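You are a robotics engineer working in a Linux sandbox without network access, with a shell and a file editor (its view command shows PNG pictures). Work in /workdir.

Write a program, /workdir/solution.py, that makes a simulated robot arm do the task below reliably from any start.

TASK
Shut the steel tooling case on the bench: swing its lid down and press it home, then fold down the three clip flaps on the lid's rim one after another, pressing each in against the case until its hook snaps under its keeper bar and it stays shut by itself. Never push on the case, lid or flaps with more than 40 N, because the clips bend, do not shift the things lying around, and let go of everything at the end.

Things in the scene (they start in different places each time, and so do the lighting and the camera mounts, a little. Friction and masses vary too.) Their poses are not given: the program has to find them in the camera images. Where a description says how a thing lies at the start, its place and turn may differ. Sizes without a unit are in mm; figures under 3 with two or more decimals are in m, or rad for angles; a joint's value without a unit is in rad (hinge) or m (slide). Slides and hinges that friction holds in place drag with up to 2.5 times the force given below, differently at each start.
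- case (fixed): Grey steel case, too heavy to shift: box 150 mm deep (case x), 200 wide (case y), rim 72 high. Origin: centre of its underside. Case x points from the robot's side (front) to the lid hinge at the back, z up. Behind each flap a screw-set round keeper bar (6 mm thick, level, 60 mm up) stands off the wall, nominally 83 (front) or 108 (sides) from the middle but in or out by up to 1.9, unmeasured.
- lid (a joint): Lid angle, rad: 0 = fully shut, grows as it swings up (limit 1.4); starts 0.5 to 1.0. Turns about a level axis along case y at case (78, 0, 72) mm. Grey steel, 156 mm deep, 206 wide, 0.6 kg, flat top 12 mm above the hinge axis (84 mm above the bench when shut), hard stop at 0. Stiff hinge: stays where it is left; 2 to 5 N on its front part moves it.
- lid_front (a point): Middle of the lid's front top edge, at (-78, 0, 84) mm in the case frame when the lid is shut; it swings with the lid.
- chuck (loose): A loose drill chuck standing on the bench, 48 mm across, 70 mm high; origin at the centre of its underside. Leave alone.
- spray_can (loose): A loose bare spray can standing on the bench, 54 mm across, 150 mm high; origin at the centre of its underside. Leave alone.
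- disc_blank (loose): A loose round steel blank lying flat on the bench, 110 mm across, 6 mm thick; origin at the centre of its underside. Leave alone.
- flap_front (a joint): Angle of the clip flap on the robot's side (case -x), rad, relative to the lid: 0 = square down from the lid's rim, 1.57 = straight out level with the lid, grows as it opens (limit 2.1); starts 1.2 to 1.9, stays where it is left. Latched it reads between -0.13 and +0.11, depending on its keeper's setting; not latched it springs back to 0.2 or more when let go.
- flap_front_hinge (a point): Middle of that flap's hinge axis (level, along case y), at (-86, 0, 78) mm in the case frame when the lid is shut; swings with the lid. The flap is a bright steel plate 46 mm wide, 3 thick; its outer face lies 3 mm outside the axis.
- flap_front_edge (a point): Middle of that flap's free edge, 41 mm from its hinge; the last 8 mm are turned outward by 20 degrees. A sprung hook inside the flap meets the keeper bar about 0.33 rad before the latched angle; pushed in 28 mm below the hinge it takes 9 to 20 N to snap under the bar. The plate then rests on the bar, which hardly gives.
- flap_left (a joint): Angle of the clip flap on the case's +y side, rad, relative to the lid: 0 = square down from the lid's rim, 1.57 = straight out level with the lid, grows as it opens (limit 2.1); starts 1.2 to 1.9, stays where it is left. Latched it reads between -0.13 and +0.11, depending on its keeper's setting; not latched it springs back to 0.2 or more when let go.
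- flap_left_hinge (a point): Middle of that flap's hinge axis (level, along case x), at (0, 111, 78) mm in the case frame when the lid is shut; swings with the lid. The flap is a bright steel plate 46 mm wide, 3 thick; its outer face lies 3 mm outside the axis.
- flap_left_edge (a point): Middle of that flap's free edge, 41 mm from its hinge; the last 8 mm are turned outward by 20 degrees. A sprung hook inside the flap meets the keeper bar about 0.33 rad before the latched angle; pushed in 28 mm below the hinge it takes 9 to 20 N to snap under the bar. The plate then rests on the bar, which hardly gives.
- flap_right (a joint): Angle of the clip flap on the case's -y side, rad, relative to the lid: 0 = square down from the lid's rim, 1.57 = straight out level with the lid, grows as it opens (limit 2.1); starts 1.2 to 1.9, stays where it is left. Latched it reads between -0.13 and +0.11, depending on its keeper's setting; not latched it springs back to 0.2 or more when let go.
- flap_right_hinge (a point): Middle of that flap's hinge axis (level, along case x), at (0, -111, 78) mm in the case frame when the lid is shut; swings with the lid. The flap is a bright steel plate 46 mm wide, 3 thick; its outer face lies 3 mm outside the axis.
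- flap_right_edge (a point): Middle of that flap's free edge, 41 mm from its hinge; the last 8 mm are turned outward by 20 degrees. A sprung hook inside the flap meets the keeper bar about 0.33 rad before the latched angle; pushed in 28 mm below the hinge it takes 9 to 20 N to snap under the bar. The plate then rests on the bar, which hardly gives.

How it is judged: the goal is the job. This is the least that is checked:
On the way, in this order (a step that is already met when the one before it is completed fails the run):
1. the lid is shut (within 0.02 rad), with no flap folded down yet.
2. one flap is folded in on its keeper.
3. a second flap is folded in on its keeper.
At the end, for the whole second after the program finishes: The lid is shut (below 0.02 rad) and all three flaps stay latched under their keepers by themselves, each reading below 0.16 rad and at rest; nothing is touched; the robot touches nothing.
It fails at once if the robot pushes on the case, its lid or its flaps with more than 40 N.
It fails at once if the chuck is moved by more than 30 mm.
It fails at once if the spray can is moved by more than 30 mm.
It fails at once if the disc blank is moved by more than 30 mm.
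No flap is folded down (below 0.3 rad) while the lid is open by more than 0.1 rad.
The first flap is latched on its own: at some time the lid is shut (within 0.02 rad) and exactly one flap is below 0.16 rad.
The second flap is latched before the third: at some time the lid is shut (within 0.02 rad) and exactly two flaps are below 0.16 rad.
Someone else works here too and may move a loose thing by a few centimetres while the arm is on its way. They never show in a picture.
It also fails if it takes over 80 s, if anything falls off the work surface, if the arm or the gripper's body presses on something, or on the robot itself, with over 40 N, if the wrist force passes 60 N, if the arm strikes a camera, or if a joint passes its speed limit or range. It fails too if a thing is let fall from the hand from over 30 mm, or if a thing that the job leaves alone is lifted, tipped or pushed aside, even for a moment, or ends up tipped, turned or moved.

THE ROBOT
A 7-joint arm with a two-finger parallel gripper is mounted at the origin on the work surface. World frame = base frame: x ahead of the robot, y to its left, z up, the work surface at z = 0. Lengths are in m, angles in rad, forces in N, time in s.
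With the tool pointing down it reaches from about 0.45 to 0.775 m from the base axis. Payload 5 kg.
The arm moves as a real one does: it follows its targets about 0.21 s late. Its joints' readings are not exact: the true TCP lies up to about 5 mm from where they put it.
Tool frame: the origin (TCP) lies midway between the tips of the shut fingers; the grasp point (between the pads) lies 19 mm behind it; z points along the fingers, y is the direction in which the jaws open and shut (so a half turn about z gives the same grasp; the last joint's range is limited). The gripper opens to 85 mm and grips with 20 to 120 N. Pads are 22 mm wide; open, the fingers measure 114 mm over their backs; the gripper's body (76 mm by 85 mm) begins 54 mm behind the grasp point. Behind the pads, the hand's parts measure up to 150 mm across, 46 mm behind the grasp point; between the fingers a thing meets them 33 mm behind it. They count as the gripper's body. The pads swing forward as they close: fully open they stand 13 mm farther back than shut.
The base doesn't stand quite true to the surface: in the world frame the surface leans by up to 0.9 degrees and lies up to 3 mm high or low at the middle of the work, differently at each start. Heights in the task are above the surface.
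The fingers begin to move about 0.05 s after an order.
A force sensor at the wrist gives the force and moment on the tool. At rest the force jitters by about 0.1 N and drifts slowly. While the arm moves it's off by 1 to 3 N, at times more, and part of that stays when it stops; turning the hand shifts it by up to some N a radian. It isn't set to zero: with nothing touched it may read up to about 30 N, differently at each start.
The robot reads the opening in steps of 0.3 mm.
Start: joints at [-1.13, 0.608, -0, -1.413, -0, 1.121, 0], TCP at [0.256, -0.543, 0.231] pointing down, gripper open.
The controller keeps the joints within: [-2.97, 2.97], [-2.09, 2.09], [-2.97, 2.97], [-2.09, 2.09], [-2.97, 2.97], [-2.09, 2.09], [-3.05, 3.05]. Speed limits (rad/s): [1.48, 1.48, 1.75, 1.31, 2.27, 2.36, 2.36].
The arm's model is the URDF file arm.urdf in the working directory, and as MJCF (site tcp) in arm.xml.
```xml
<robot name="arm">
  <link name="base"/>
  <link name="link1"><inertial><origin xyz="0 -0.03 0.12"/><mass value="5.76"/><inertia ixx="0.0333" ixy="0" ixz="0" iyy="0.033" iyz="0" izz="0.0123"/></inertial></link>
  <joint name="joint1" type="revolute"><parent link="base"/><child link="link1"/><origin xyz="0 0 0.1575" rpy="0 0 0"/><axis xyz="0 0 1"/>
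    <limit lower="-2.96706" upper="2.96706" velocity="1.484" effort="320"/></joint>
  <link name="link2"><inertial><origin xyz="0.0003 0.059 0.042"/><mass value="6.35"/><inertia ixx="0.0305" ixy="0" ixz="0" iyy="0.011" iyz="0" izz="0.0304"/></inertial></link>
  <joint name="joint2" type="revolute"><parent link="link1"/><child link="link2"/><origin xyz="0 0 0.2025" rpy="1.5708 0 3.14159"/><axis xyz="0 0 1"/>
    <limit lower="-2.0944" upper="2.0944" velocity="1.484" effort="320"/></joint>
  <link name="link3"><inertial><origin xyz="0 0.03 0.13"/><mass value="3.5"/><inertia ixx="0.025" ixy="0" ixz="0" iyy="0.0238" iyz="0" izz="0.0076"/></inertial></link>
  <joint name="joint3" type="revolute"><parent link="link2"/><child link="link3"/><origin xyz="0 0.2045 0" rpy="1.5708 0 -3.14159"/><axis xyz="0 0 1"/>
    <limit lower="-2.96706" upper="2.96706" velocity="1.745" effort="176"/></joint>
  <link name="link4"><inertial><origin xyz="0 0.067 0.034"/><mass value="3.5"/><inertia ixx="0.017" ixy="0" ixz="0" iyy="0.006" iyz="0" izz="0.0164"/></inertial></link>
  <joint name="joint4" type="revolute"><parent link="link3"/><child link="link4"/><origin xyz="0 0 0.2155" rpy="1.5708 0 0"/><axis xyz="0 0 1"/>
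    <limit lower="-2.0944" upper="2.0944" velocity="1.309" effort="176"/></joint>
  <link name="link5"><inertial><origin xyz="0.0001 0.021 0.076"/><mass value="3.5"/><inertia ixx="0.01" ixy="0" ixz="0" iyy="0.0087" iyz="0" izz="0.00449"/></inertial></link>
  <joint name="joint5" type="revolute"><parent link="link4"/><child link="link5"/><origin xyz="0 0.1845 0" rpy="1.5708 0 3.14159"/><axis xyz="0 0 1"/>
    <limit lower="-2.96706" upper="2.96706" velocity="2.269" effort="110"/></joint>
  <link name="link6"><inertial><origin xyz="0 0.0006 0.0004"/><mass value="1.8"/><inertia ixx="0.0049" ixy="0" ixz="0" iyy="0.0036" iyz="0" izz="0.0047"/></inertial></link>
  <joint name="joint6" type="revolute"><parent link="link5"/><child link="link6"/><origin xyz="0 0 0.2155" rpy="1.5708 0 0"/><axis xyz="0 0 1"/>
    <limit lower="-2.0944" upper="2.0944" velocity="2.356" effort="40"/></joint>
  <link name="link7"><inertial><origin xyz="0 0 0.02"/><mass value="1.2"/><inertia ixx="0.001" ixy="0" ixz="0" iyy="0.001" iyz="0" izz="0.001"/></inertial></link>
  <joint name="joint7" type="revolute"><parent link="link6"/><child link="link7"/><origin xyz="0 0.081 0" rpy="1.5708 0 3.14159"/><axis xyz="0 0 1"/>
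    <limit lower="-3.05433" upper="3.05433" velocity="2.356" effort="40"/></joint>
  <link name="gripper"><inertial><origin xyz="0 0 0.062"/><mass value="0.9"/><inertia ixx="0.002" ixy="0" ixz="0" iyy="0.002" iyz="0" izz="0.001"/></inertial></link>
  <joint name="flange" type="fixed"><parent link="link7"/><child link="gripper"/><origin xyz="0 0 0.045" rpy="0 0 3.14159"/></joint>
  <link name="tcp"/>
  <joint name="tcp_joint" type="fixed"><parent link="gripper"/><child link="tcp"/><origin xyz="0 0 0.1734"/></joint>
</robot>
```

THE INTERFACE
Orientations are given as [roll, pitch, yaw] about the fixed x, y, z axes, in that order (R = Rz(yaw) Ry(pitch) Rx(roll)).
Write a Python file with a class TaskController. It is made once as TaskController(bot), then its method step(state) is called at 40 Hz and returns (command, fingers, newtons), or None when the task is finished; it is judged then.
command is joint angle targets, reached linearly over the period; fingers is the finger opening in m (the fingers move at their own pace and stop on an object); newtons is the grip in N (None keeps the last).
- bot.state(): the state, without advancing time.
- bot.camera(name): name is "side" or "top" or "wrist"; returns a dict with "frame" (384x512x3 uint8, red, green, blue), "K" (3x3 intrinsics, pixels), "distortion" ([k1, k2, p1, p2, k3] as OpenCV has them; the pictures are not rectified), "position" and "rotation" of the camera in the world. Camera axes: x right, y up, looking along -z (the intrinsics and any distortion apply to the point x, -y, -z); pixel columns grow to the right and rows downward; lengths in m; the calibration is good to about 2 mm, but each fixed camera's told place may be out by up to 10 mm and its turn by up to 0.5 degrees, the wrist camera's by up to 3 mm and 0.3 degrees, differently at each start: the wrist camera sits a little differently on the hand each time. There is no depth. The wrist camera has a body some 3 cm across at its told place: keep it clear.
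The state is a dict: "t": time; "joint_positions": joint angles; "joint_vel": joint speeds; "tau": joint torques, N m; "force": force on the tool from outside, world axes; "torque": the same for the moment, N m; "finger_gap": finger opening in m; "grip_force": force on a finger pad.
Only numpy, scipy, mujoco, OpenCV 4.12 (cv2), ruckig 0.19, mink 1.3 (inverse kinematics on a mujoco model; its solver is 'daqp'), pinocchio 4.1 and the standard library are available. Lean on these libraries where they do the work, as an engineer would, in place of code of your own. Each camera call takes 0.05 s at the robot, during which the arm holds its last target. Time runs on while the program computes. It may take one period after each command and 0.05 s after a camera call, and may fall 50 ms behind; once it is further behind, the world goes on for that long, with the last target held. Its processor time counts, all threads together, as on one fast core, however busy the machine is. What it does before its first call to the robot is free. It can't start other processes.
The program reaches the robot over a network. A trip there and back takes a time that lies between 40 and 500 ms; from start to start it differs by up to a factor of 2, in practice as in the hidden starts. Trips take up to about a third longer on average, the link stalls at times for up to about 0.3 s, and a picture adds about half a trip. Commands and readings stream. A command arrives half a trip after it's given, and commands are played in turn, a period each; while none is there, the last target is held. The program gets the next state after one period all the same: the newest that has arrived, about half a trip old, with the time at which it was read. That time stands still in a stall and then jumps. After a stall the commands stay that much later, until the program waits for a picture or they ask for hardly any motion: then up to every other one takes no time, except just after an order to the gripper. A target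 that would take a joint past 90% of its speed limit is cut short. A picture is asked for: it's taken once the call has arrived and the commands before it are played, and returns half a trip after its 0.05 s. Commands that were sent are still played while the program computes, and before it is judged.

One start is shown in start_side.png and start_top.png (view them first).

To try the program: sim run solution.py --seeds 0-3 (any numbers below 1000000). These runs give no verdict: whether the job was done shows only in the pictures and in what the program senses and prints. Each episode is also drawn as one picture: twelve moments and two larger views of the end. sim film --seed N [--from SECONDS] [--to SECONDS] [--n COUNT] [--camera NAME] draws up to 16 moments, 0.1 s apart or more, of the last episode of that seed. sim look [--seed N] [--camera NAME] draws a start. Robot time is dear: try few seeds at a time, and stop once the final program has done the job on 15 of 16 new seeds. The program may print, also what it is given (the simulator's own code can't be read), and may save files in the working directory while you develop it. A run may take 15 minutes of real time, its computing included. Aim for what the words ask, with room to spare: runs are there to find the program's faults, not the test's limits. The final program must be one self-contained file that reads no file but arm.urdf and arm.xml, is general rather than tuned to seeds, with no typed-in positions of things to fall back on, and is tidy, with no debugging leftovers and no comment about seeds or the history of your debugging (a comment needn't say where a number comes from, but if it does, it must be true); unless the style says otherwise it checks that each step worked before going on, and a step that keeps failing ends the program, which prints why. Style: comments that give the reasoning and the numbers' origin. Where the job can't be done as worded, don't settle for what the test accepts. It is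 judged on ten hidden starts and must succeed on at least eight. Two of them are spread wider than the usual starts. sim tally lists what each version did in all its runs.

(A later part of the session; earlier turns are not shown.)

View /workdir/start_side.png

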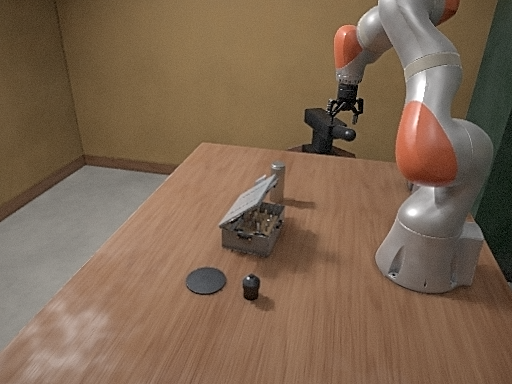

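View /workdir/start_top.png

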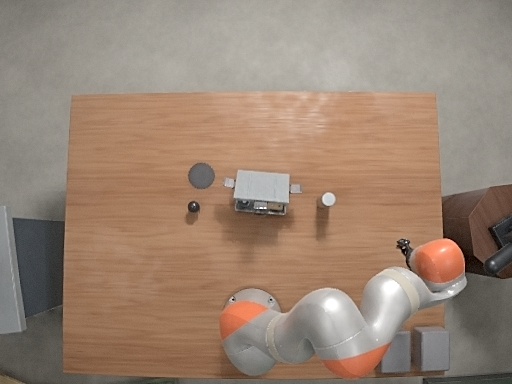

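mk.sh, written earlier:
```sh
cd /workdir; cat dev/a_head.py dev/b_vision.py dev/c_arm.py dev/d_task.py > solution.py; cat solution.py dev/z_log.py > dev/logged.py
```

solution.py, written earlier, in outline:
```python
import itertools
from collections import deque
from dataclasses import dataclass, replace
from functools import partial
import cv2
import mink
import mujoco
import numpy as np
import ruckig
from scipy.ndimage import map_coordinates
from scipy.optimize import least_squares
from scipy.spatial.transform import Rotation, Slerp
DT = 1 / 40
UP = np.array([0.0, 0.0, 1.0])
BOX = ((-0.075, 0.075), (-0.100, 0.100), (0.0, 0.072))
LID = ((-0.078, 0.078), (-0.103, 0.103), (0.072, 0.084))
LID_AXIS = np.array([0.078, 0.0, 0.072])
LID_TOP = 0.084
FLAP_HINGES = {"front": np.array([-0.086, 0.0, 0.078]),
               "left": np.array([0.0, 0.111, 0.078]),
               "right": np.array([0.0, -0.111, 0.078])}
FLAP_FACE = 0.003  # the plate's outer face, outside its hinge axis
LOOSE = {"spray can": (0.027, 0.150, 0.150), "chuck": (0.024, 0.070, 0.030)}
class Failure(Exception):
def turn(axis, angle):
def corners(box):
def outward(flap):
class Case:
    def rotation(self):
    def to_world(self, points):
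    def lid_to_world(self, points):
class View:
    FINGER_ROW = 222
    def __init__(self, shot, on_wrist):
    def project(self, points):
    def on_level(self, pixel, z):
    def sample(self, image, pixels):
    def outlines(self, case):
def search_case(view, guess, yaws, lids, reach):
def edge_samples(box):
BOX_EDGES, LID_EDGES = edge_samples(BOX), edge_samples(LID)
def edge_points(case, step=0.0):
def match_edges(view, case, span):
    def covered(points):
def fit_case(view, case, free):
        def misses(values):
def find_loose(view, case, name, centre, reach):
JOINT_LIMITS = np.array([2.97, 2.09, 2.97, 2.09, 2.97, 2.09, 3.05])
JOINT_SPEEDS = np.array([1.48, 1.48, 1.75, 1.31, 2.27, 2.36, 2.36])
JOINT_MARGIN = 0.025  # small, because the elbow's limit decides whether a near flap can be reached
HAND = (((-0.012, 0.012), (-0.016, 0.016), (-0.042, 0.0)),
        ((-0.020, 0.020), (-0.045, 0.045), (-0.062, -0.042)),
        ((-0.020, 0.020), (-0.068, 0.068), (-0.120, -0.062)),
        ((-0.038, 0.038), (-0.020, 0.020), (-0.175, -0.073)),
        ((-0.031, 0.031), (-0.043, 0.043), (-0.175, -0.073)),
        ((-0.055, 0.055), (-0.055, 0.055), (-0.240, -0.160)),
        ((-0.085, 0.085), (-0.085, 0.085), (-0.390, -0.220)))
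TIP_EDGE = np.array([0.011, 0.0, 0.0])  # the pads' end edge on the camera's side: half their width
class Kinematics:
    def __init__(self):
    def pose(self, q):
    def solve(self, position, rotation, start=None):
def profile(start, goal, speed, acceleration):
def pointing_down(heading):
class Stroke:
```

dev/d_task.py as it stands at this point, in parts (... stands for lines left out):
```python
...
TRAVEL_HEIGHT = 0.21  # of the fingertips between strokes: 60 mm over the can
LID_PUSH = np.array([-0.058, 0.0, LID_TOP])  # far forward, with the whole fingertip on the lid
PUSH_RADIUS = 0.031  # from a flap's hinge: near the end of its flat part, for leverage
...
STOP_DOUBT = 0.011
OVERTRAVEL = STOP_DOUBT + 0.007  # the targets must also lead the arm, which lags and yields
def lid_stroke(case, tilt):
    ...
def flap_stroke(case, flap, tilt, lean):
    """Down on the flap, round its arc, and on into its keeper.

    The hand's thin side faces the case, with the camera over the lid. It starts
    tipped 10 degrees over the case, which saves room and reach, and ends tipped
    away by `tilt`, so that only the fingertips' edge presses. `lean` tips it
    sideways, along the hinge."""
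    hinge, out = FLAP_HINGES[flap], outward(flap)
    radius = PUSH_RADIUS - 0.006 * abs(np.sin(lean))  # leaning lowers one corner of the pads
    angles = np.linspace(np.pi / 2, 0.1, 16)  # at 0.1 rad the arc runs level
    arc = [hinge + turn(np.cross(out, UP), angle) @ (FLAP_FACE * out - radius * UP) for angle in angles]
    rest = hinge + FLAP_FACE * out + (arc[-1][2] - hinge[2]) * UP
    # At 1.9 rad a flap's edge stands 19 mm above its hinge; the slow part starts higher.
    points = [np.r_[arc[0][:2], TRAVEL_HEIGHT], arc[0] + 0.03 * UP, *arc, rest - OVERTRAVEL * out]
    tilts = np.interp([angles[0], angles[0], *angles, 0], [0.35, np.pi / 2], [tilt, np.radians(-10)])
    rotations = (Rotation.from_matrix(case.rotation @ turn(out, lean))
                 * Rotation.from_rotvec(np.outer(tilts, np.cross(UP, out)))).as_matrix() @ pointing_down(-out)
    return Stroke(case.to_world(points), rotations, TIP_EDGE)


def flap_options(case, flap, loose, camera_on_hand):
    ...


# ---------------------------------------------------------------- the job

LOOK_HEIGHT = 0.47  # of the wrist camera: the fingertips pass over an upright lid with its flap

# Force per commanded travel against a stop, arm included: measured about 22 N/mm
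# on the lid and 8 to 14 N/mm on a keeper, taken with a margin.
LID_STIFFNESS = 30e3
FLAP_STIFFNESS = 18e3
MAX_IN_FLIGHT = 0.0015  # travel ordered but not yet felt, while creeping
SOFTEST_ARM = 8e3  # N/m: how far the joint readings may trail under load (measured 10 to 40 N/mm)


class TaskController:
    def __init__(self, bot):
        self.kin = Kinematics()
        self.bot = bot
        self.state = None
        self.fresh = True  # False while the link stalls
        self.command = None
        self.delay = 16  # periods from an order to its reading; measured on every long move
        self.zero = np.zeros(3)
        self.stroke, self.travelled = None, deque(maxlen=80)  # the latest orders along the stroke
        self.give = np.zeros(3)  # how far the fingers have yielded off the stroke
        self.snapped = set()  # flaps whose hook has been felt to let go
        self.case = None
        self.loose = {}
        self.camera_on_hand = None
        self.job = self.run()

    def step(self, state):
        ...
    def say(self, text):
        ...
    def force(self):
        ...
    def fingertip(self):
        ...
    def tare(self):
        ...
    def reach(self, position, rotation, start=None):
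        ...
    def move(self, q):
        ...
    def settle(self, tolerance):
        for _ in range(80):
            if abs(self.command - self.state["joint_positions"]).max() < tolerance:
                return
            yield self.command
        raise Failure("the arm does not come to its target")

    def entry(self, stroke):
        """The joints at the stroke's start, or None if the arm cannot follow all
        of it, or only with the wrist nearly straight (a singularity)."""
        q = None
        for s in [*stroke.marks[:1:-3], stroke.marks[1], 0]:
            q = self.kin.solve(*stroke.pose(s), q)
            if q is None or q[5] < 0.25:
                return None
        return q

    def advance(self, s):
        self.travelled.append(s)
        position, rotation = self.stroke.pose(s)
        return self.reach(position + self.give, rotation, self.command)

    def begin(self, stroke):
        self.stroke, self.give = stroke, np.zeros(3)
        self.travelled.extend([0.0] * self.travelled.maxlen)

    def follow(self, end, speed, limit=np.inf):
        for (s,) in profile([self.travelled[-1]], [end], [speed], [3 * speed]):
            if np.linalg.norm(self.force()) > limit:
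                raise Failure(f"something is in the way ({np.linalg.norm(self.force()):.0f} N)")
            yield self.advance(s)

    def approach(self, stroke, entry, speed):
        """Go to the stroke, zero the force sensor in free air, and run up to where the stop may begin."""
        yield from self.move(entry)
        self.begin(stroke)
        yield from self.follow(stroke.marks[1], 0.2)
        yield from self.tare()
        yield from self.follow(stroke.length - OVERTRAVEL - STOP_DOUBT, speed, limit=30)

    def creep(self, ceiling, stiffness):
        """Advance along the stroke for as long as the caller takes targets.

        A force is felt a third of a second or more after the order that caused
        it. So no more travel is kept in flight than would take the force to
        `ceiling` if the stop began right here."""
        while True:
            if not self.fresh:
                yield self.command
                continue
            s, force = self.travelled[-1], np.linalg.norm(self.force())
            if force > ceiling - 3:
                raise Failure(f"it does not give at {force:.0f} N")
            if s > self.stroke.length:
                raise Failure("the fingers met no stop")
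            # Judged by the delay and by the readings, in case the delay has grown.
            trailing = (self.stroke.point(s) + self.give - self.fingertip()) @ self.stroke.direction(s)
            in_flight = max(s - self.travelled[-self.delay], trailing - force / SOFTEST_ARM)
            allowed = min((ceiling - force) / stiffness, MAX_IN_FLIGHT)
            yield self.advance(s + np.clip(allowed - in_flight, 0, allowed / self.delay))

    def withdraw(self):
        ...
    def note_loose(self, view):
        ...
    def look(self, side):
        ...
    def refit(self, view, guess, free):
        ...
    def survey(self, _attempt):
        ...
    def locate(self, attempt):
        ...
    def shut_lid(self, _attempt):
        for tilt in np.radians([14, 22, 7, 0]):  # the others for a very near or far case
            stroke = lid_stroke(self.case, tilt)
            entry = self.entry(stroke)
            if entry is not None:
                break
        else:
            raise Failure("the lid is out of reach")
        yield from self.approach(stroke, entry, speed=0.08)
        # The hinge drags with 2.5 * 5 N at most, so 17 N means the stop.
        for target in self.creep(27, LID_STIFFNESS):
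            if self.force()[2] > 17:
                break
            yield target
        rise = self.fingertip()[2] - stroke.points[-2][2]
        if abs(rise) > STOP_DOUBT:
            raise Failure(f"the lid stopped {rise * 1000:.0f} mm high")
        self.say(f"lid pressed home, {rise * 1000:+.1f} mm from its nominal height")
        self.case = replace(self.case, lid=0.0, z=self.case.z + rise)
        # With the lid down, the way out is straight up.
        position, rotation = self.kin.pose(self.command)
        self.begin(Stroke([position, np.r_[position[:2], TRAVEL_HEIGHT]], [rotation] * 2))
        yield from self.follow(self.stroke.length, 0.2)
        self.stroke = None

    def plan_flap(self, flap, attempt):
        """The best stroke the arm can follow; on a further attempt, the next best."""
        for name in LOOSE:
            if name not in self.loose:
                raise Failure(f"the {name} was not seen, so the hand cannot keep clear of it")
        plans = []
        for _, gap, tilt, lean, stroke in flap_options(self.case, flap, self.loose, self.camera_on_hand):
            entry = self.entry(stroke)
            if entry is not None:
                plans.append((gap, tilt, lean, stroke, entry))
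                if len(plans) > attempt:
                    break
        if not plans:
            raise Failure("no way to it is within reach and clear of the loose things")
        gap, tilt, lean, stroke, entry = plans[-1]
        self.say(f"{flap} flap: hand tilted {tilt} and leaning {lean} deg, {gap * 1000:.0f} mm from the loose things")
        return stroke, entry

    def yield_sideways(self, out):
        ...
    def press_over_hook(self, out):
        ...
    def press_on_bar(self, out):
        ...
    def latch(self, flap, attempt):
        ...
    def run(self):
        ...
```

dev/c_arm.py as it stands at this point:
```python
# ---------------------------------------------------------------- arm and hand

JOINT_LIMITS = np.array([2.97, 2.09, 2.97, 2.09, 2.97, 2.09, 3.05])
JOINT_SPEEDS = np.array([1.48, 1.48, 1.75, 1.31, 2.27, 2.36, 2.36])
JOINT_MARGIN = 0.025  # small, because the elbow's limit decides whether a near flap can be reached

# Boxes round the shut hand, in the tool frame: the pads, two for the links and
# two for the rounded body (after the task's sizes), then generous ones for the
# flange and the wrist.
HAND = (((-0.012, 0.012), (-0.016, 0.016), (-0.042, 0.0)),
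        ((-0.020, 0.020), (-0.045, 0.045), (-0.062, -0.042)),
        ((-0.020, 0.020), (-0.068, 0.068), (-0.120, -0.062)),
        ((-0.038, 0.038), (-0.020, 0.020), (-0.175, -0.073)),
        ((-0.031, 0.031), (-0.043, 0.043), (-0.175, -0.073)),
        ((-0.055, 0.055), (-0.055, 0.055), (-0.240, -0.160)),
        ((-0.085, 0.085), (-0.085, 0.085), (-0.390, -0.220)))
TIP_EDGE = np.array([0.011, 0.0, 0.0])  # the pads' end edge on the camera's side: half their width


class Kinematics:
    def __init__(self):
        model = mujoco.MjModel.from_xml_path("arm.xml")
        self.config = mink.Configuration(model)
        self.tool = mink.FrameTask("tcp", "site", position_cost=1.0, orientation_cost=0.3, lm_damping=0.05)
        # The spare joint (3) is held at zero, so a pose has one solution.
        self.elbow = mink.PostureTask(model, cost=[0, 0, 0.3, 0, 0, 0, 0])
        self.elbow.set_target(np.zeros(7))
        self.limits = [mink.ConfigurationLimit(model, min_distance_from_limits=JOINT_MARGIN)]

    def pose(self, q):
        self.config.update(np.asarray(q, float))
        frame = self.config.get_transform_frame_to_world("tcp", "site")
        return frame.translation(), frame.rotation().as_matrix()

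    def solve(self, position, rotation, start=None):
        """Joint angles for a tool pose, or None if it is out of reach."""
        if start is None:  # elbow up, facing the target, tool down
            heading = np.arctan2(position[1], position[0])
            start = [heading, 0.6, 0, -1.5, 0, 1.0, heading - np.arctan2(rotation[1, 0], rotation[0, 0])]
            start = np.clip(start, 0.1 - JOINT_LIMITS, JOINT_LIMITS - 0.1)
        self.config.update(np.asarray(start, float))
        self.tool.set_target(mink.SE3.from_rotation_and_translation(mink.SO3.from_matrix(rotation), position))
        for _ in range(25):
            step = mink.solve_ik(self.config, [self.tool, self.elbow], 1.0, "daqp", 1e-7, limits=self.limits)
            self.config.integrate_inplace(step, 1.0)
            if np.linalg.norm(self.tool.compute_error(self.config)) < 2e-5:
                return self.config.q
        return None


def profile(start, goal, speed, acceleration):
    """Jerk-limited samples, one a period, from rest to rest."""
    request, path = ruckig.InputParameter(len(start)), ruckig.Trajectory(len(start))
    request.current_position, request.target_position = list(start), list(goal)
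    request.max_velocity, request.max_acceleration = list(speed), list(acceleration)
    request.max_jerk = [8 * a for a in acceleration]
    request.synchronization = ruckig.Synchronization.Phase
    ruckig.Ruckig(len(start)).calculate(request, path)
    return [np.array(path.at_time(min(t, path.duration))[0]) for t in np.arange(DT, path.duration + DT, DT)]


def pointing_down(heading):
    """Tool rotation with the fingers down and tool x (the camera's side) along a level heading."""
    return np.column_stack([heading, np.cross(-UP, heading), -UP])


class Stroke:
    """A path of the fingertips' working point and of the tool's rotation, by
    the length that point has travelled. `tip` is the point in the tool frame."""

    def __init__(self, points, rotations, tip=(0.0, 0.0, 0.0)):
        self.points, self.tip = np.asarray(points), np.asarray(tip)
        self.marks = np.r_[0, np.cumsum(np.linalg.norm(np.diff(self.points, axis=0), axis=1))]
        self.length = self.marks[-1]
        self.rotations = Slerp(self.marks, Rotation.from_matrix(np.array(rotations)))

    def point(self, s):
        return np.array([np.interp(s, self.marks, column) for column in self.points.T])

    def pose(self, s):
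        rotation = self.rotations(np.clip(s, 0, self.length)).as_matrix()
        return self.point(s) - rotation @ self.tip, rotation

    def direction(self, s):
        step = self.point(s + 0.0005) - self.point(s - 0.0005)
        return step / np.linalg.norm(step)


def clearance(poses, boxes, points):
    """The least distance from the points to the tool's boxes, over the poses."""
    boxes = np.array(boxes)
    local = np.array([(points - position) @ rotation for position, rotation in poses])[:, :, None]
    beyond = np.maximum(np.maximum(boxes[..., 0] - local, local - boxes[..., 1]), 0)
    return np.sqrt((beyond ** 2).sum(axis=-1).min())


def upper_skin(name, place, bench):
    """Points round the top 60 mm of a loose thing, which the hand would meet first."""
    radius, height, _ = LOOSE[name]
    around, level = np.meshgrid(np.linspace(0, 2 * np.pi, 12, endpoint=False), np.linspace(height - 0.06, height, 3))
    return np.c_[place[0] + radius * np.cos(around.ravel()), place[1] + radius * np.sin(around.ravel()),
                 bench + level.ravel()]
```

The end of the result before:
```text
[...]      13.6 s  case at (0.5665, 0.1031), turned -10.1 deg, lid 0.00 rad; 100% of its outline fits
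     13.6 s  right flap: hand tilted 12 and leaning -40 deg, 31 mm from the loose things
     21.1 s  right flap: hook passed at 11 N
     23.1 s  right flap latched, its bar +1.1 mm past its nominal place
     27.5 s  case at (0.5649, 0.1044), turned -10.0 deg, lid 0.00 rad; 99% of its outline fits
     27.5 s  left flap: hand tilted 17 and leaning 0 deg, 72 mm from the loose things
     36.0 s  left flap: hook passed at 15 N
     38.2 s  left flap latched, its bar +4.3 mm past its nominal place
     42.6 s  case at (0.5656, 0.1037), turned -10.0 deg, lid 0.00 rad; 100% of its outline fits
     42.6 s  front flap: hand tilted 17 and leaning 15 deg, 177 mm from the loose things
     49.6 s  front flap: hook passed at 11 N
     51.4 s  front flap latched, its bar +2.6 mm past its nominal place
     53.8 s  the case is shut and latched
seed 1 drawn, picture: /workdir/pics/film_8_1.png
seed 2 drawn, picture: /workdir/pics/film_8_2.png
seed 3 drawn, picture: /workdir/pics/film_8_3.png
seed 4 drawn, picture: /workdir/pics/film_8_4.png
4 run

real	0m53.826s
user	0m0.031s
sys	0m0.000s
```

```bash
cd /workdir; python dev/ov.py data/run_0.3{491,406,558}.pkl; cp m.png m1.png; python dev/plot.py data/run_0.3558.pkl
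```

View /workdir/m1.png

View /workdir/m.png

View /workdir/pics/film_8_4.png

```text
0.3491 1 {'spray can': [-43.0, -253.0], 'chuck': [-56.0, 265.0]}
0.3491 2 {'spray can': [-43.0, -256.0], 'chuck': [-58.0, 272.0]}
0.3491 3 {'spray can': [-40.0, -257.0], 'chuck': [-57.0, 258.0]}
0.3491 4 {'spray can': [-42.0, -254.0], 'chuck': [-55.0, 266.0]}
0.3406 1 {'spray can': [-82.0, -233.0], 'chuck': [-77.0, 267.0]}
0.3406 2 {'spray can': [-79.0, -235.0], 'chuck': [-80.0, 273.0]}
0.3406 3 {'spray can': [-76.0, -236.0], 'chuck': [-76.0, 261.0]}
0.3406 4 {'spray can': [-80.0, -233.0], 'chuck': [-75.0, 263.0]}
0.3558 1 {'spray can': [-1.0, -237.0], 'chuck': [-54.0, 280.0]}
0.3558 2 {'spray can': [-2.0, -237.0], 'chuck': [-54.0, 248.0]}
0.3558 3 {'spray can': [-0.0, -238.0], 'chuck': [-55.0, 267.0]}
0.3558 4 {'spray can': [-1.0, -234.0], 'chuck': [-55.0, 277.0]}
```

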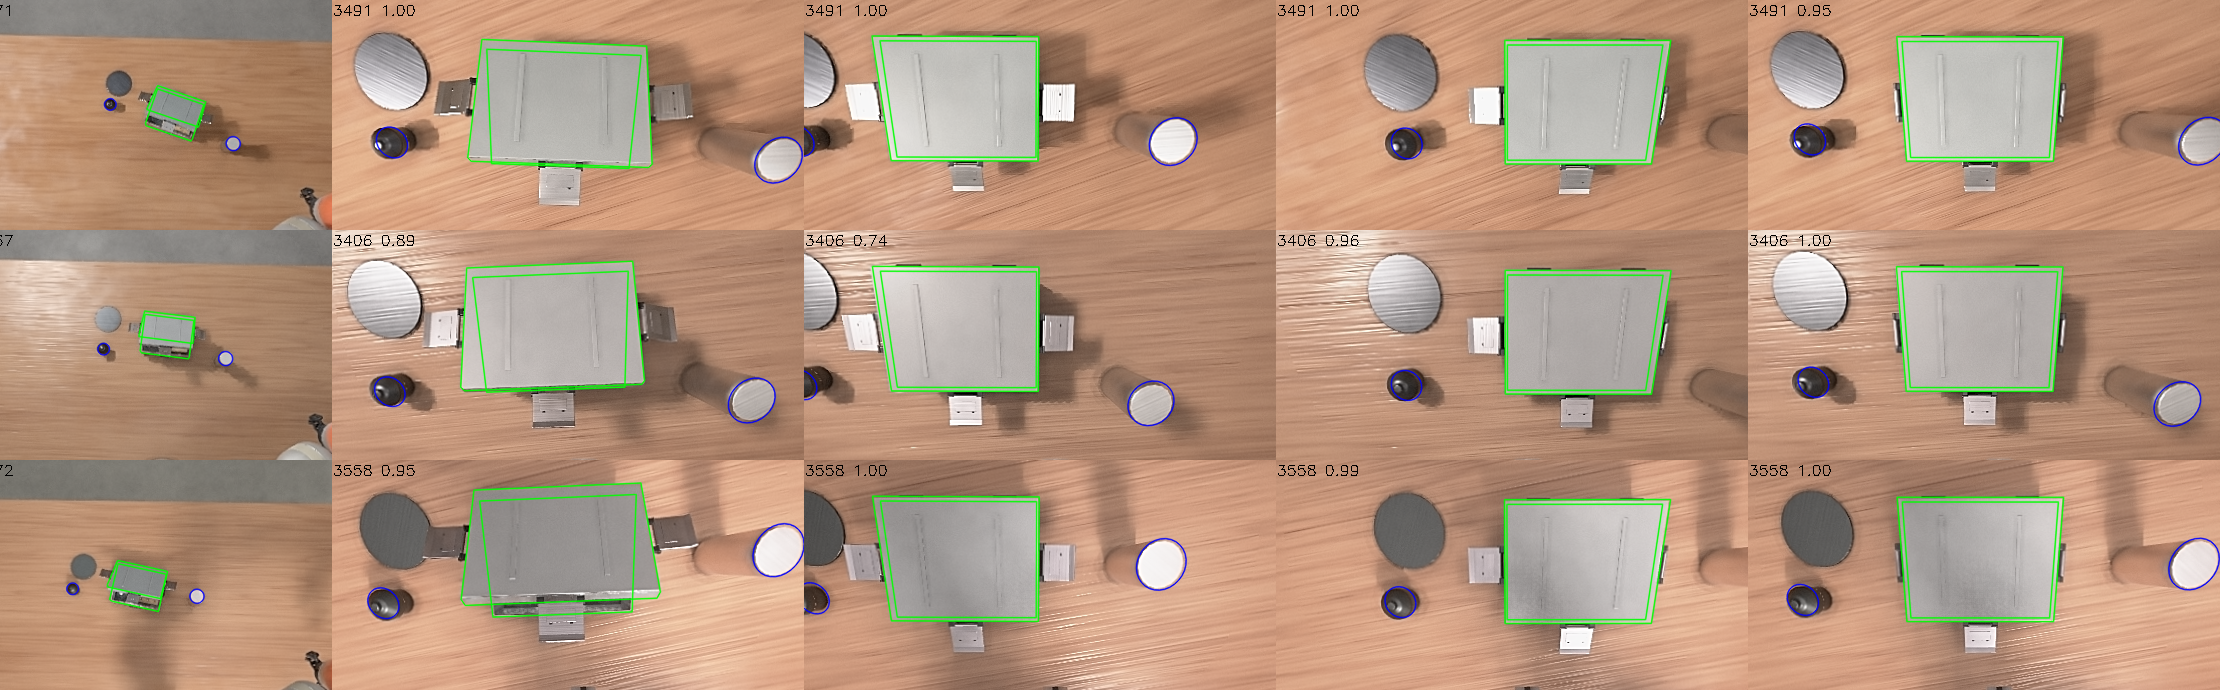

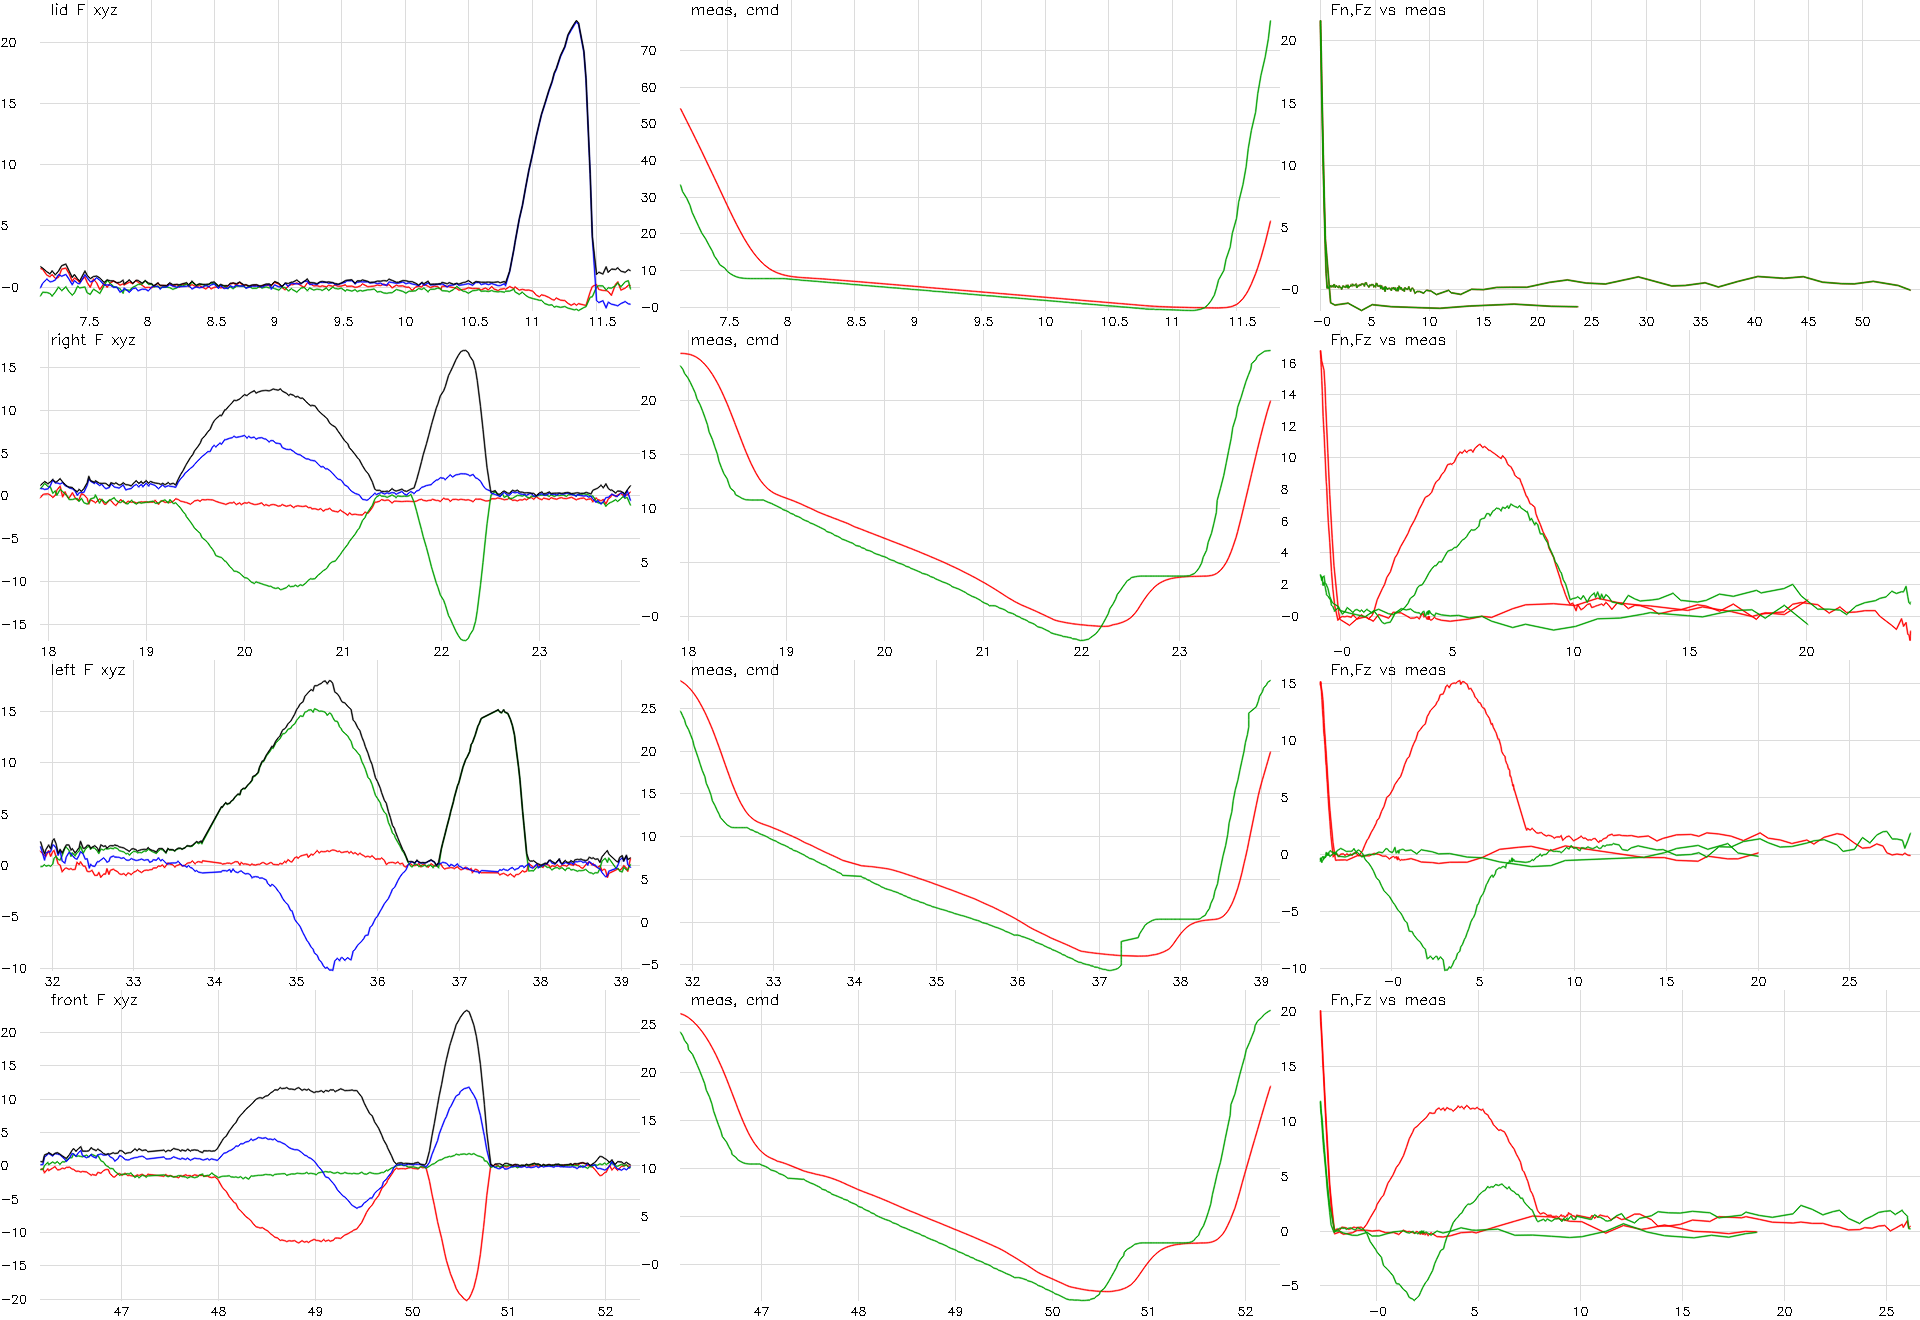

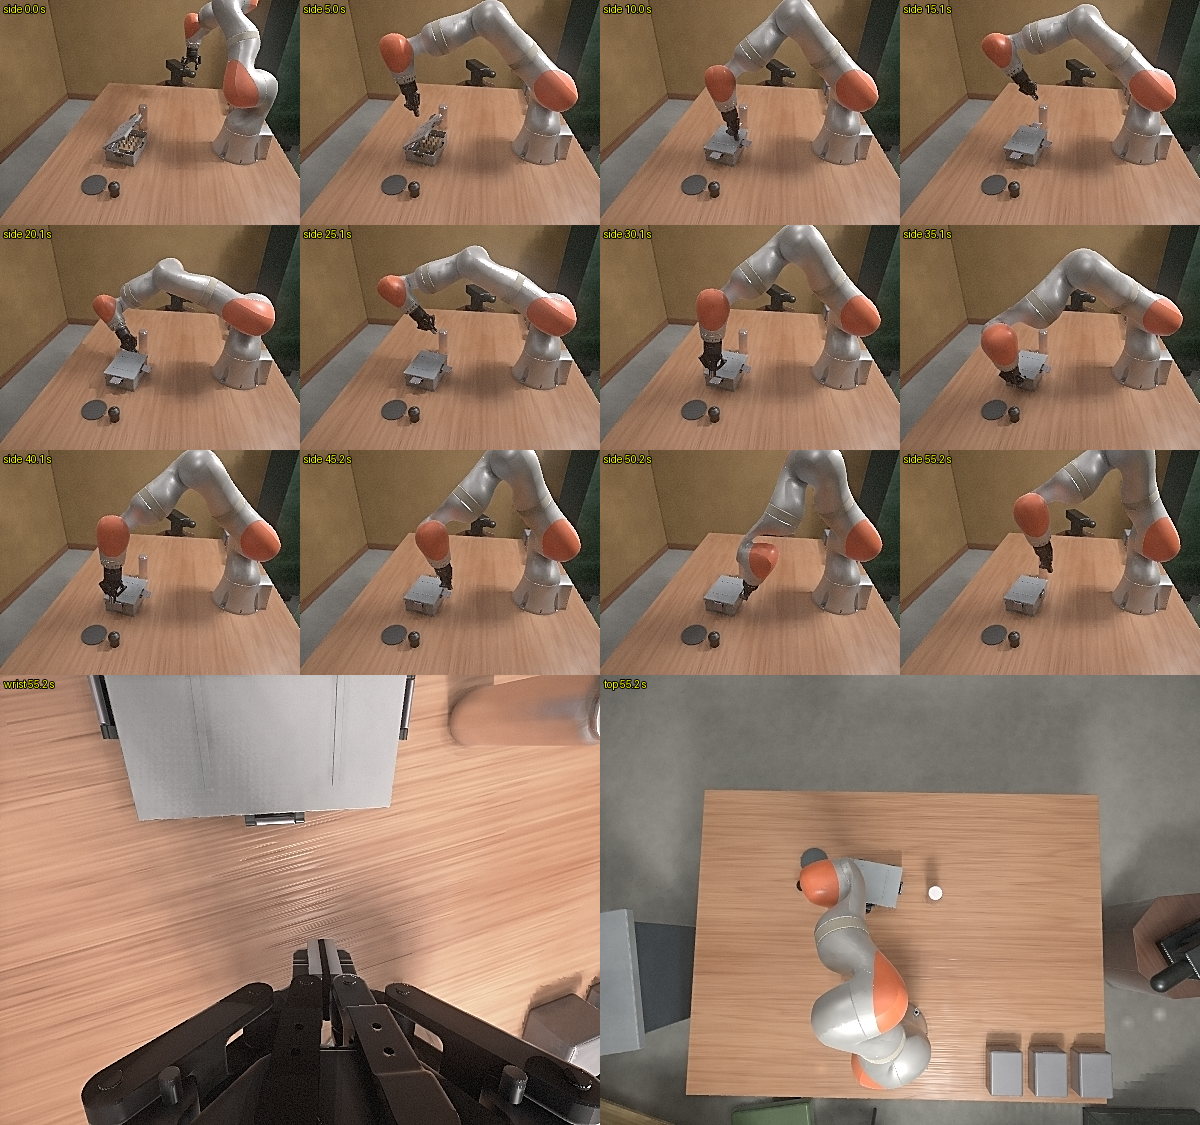

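```bash
cd /workdir; python - <<'E'
s=open('dev/d_task.py').read()
def rep(a,b):
    global s
    assert s.count(a)==1,(a,s.count(a)); s=s.replace(a,b)
rep('''    angles = np.linspace(np.pi / 2, 0.1, 16)  # at 0.1 rad the arc runs level
''','''    angles = np.linspace(np.pi / 2, 0.22, 15)
''')
rep('''    rest = hinge + FLAP_FACE * out + (arc[-1][2] - hinge[2]) * UP
''','''    # The rest runs straight on, sloping down a little as the arc does there, so
    # that any drag of the pads pulls the lid shut rather than open.
    left = (arc[-1] - hinge) @ out - FLAP_FACE
    end = arc[-1] - (left + OVERTRAVEL) * (out + 0.12 * UP)
''')
rep("*arc, rest - OVERTRAVEL * out]","*arc, end]")
rep("and 8 to 14 N/mm on a keeper","and 8 to 17 N/mm on a keeper")
rep("FLAP_STIFFNESS = 18e3","FLAP_STIFFNESS = 20e3")
rep("SOFTEST_ARM = 8e3","SOFTEST_ARM = 6e3")
rep('''        while True:
            if not self.fresh:''','''        deadline = self.state["t"] + 20
        while self.state["t"] < deadline:
            if not self.fresh:''')
rep('''allowed / self.delay))
''','''allowed / self.delay))
        raise Failure("the press makes no headway")
''')
open('dev/d_task.py','w').write(s)
E
sh dev/mk.sh
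cat > dev/mc.py <<'E'
import sys,time; sys.path.insert(0,'.')
from solution import *
from collections import Counter
rng=np.random.default_rng(0)
c=TaskController(None); c.state={'t':0}; c.camera_on_hand=np.array([.076,-.012,-.142]); msgs=[]; c.say=msgs.append
B=np.vstack([corners(b) for b in HAND])
def low(q0,q1):
    return min((p+B@R.T)[:,2].min() for p,R in (c.kin.pose(q0+(q1-q0)*u) for u in np.linspace(0,1,12)))
def look(side):
    R=pointing_down(c.case.rotation[:,0]); return c.kin.solve(c.case.to_world([0,side,LOOK_HEIGHT])-R@c.camera_on_hand,R)
lows=[];cnt=Counter();spd=[];gaps=[]
for i in range(300):
    x,y,yaw=rng.uniform(.45,.67),rng.uniform(-.16,.25),rng.uniform(-.62,.5)
    c.case=Case(x,y,0,yaw,.9); can=[rng.uniform(-.1,.03),rng.uniform(-.28,-.205),0]
    c.loose={'spray can':c.case.to_world(can),'chuck':c.case.to_world([rng.uniform(-.1,-.03),rng.uniform(.21,.28),0])}
    tag='%.3f %.3f %.2f r=%.3f can %s'%(x,y,yaw,np.hypot(x,y),np.round(can[:2],3))
    if not any(c.entry(lid_stroke(c.case,t)) is not None for t in np.radians([14,22,7,0])): print('LID',tag)
    for n in FLAP_HINGES:
        ql=look(.9*FLAP_HINGES[n][1])
        if ql is None: print('LOOK',n,tag); continue
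        try: st,q=c.plan_flap(n,0)
        except Failure as e: print(n,tag); continue
        w=msgs[-1].split(); cnt[n,w[4],abs(int(w[7]))]+=1; gaps.append(int(w[9])); lows.append(min(low(ql,q),low(q,look(0))))
        if i<100:
          qs=[q]; s0=0
          for end,v in ((st.marks[1],.2),(st.length-OVERTRAVEL-STOP_DOUBT,.04),(st.length-OVERTRAVEL+.009,.01),(st.marks[2],.06),(0,.25)):
            for (s,) in profile([s0],[end],[v],[3*v]):
                qs.append(c.kin.solve(*st.pose(s),qs[-1])); assert qs[-1] is not None,(n,tag)
            s0=end
          spd.append((abs(np.diff(qs,axis=0))/DT/JOINT_SPEEDS).max())
print(sorted(cnt.items())); print('low',min(lows),'speed',np.percentile(spd,[50,90,100]),'gaps',np.sort(gaps)[:30])
E
python dev/mc.py
```

```text
Traceback (most recent call last):
  File "/workdir/dev/mc.py", line 28, in <module>
    qs.append(c.kin.solve(*st.pose(s),qs[-1])); assert qs[-1] is not None,(n,tag)
                                                       ^^^^^^^^^^^^^^^^^^
AssertionError: ('front', '0.578 -0.038 0.13 r=0.579 can [-0.074 -0.209]')
```

```bash
cd /workdir; python - <<'E'
s=open('dev/d_task.py').read()
def rep(a,b):
    global s
    assert s.count(a)==1,(a,s.count(a)); s=s.replace(a,b)
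rep('''        of it, or only with the wrist nearly straight (a singularity)."""''','''        of it with room to yield, or only near a singularity (wrist or elbow straight)."""''')
rep("[*stroke.marks[:1:-3], stroke.marks[1], 0]","stroke.marks[::-1]")
rep("if q is None or q[5] < 0.25:","if q is None or q[5] < 0.25 or q[3] > -0.3 or (abs(q) > JOINT_LIMITS - 2 * JOINT_MARGIN).any():")
open('dev/d_task.py','w').write(s)
E
sed -i 's/JOINT_MARGIN = 0.025/JOINT_MARGIN = 0.015/' dev/c_arm.py; sh dev/mk.sh; python dev/mc.py
```

```text
right 0.631 0.026 0.26 r=0.632 can [ 0.02  -0.212]
front 0.481 0.075 0.25 r=0.487 can [ 0.011 -0.215]
front 0.456 -0.075 -0.12 r=0.462 can [-0.032 -0.271]
front 0.458 -0.113 -0.08 r=0.472 can [-0.007 -0.211]
right 0.635 -0.069 0.31 r=0.638 can [-0.003 -0.207]
[(('front', '12', 0), 4), (('front', '12', 28), 5), (('front', '12', 40), 6), (('front', '12', 50), 5), (('front', '12', 60), 2), (('front', '17', 0), 92), (('front', '17', 15), 79), (('front', '17', 28), 57), (('front', '17', 40), 30), (('front', '17', 50), 11), (('front', '17', 60), 6), (('left', '12', 0), 1), (('left', '17', 0), 290), (('left', '17', 15), 9), (('right', '12', 0), 34), (('right', '12', 15), 22), (('right', '12', 28), 13), (('right', '12', 40), 17), (('right', '17', 0), 123), (('right', '17', 15), 50), (('right', '17', 28), 22), (('right', '17', 40), 15), (('right', '17', 50), 1), (('right', '17', 60), 1)]
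low 0.18085788577516398 speed [0.51621406 0.93848236 1.4221456 ] gaps [ 2  2  3  3  3  3  3  4  4  4  5  6  6  6  6  7  7  8  8  8  8  8 10 11
 11 11 11 11 11 12]
```

```bash
cd /workdir; python - <<'E'
s=open('dev/d_task.py').read()
def rep(a,b):
    global s
    assert s.count(a)==1,(a,s.count(a)); s=s.replace(a,b)
a=s.index("    def entry("); b=s.index("    def advance")
s=s[:a]+s[b:]
rep("(17, 12)","(17, 12, 8)")
rep('''    def begin(self, stroke):
        self.stroke, self.give = stroke, np.zeros(3)
''','''    def begin(self, stroke, joints):
        self.stroke, self.joints, self.give = stroke, joints, np.zeros(3)
''')
rep('''        self.stroke, self.travelled = None, deque(maxlen=80)  # the latest orders along the stroke
''','''        self.stroke, self.joints = None, None  # the stroke under way, and the joints at its points
        self.travelled = deque(maxlen=80)  # the latest orders, as lengths along it
''')
rep('''        for (s,) in profile([self.travelled[-1]], [end], [speed], [3 * speed]):
''','''        """Run along the stroke to `end`, slower than `speed` if a joint would pass 60% of its limit."""
        start, marks = self.travelled[-1], self.stroke.marks
        pace = abs(np.diff(self.joints, axis=0) / JOINT_SPEEDS).max(axis=1) / np.diff(marks)
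        passed = (marks[1:] > min(start, end)) & (marks[:-1] < max(start, end))
        top_speed = 0.6 / pace[passed].max(initial=0.6 / speed)
        for (s,) in profile([start], [end], [top_speed], [3 * speed]):
''')
rep("def approach(self, stroke, entry, speed)","def approach(self, stroke, joints, speed)")
rep('''self.move(entry)
        self.begin(stroke)''','''self.move(joints[0])
        self.begin(stroke, joints)''')
s=s.replace("entry = self.entry(stroke)","joints = self.kin.track(stroke)").replace("if entry is not None","if joints is not None").replace("stroke, entry","stroke, joints")
rep('''        self.begin(Stroke([position, np.r_[position[:2], TRAVEL_HEIGHT]], [rotation] * 2))
        yield from self.follow(self.stroke.length, 0.2)
''','''        lift = Stroke([position, np.r_[position[:2], TRAVEL_HEIGHT]], [rotation] * 2)
        self.begin(lift, [self.command, self.reach(*lift.pose(lift.length), self.command)])
        yield from self.follow(lift.length, 0.2)
''')
open('dev/d_task.py','w').write(s)
s=open('dev/c_arm.py').read()
rep('''        return None


def profile''','''        return None

    def track(self, stroke):
        """The joints at each of a stroke's points, or None if the arm cannot follow
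        it with room to yield, or only near a singularity (wrist or elbow straight)."""
        q, joints = None, []
        for s in stroke.marks[::-1]:  # the end is the hardest to reach, so it is tried first
            q = self.solve(*stroke.pose(s), q)
            if q is None or q[5] < 0.25 or q[3] > -0.3 or (abs(q) > JOINT_LIMITS - 2 * JOINT_MARGIN).any():
                return None
            joints.append(q)
        return joints[::-1]


def profile''')
open('dev/c_arm.py','w').write(s)
s=open('dev/mc.py').read()
s=s.replace("c.entry(","c.kin.track(").replace("try: st,q=c.plan_flap(n,0)","try: t0=time.time(); st,J=c.plan_flap(n,0); q=J[0]; tm.append(time.time()-t0)").replace("lows=[]","tm=[];lows=[]")
a=s.index("          qs=[q]"); b=s.index("          spd.append")
s=s[:a]+'''          qs=[q]; c.begin(st,J); c.command=q; c.state['force']=np.zeros(3)
          for end,v in ((st.marks[1],.2),(st.length-OVERTRAVEL-STOP_DOUBT,.04),(st.length,.01),(st.marks[2],.06),(0,.25)):
            for c.command in c.follow(end,v): qs.append(c.command)
'''+s[b:]+"print(max(tm))\n"
open('dev/mc.py','w').write(s)
E
sh dev/mk.sh; python dev/mc.py
cat > dev/z_steep.py <<'E'

_opts = flap_options
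def flap_options(case, flap, loose, cam):
    o = _opts(case, flap, loose, cam)
    want = {'front': FRONT, 'right': RIGHT, 'left': LEFT}[flap]
    return [x for x in o if (x[2], x[3]) == want] + o
class TaskController(TaskController):
    def run(self):
        yield from super().run()
        z0 = self.case.z
        rot = turn(self.case.rotation[:, 1], np.radians(14)) @ pointing_down(self.case.rotation[:, 0])
        full = lid_stroke(self.case, np.radians(14)); e = full.points[-2]
        st = Stroke([e + .12 * UP, e + .02 * UP, e + .015 * UP, e - .008 * UP], [rot] * 4); J = self.kin.track(st)
        yield from self.move(J[0]); self.begin(st, J)
        yield from self.follow(st.length - .008 - .006, .2); yield from self.tare()
        first = None
        for t in self.creep(27, LID_STIFFNESS):
            if first is None and self.force()[2] > 1.0: first = self.fingertip()[2] - e[2]
            if self.force()[2] > 17: break
            yield t
        self.say(f"RETOUCH first {first*1000:.2f} home {(self.fingertip()[2]-e[2])*1000:.2f} mm")
        yield from self.follow(0, .2)
E
(cat dev/logged.py; echo "FRONT,RIGHT,LEFT=(17,60),(8,0),(12,40)"; cat dev/z_steep.py) > dev/steep.py; sim run dev/steep.py --seeds 5-6
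```

```text
front 0.456 -0.075 -0.12 r=0.462 can [-0.032 -0.271]
front 0.458 -0.113 -0.08 r=0.472 can [-0.007 -0.211]
[(('front', '12', 0), 4), (('front', '12', 28), 5), (('front', '12', 40), 4), (('front', '12', 50), 4), (('front', '12', 60), 1), (('front', '17', 0), 92), (('front', '17', 15), 79), (('front', '17', 28), 42), (('front', '17', 40), 22), (('front', '17', 50), 11), (('front', '17', 60), 6), (('front', '8', 0), 20), (('front', '8', 28), 5), (('front', '8', 40), 1), (('front', '8', 50), 1), (('front', '8', 60), 1), (('left', '12', 0), 1), (('left', '17', 0), 290), (('left', '17', 15), 8), (('left', '8', 0), 1), (('right', '12', 0), 11), (('right', '12', 15), 17), (('right', '12', 28), 10), (('right', '12', 40), 16), (('right', '17', 0), 123), (('right', '17', 15), 47), (('right', '17', 28), 21), (('right', '17', 40), 14), (('right', '17', 50), 1), (('right', '17', 60), 1), (('right', '8', 0), 36), (('right', '8', 15), 1), (('right', '8', 28), 2)]
low 0.18085788353045712 speed [0.48992898 0.61453095 0.65085704] gaps [ 2  2  3  3  3  3  4  4  5  6  6  6  6  7  7  8  8  8  9 10 11 11 11 11
 12 12 12 13 13 14]
0.1012265682220459
seed 5: ran (64.16 s)
  peaks (forces smoothed over 0.04 s; joint_speed as a share of its limit): {'wrist_N': 21.79, 'joint_speed': 0.7}
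  printed:
      2.6 s  case at (0.5425, 0.0218), turned 0.5 deg, lid 0.94 rad; 74% of its outline fits
    data/run_0.3513.pkl
     12.6 s  lid pressed home, -0.0 mm from its nominal height
     15.0 s  case at (0.5454, 0.0209), turned 0.6 deg, lid 0.00 rad; 95% of its outline fits
     15.0 s  right flap: hand tilted 8 and leaning 0 deg, 49 mm from the loose things
     24.3 s  right flap: hook passed at 16 N
     27.1 s  right flap latched, its bar +3.0 mm past its nominal place
     32.0 s  case at (0.5428, 0.0206), turned 0.5 deg, lid 0.00 rad; 77% of its outline fits
     32.0 s  left flap: hand tilted 12 and leaning 40 deg, 87 mm from the loose things
     38.9 s  left flap: hook passed at 8 N
     41.0 s  left flap latched, its bar -2.6 mm past its nominal place
     45.4 s  case at (0.5442, 0.0216), turned 0.5 deg, lid 0.00 rad; 97% of its outline fits
     45.4 s  front flap: hand tilted 17 and leaning 60 deg, 23 mm from the loose things
     51.3 s  front flap: hook passed at 6 N
     53.2 s  front flap latched, its bar -4.1 mm past its nominal place
     56.6 s  the case is shut and latched
     61.7 s  RETOUCH first 0.31 home -0.05 mm
seed 6: ran (71.08 s)
  peaks (forces smoothed over 0.04 s; joint_speed as a share of its limit): {'wrist_N': 22.0, 'joint_speed': 0.7}
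  printed:
      2.5 s  case at (0.5904, -0.0324), turned 16.6 deg, lid 0.58 rad; 98% of its outline fits
    data/run_0.3945.pkl
     12.2 s  lid pressed home, +2.2 mm from its nominal height
     14.6 s  case at (0.5913, -0.0320), turned 16.5 deg, lid 0.00 rad; 96% of its outline fits
     14.6 s  right flap: hand tilted 8 and leaning 0 deg, 60 mm from the loose things
     23.2 s  right flap: hook passed at 15 N
     25.6 s  right flap latched, its bar +1.9 mm past its nominal place
     30.4 s  case at (0.5895, -0.0322), turned 16.6 deg, lid 0.00 rad; 100% of its outline fits
     30.4 s  left flap: hand tilted 12 and leaning 40 deg, 83 mm from the loose things
     40.1 s  left flap: hook passed at 14 N
     42.9 s  left flap latched, its bar +4.5 mm past its nominal place
     47.5 s  case at (0.5905, -0.0322), turned 16.4 deg, lid 0.00 rad; 99% of its outline fits
     47.5 s  front flap: hand tilted 17 and leaning -15 deg, 150 mm from the loose things
     56.4 s  front flap: hook passed at 15 N
     59.0 s  front flap latched, its bar +4.4 mm past its nominal place
     62.8 s  the case is shut and latched
     68.5 s  RETOUCH first 0.32 home -0.09 mm
seed 5 drawn, picture: /workdir/pics/film_10_5.png
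seed 6 drawn, picture: /workdir/pics/film_10_6.png
2 run
```

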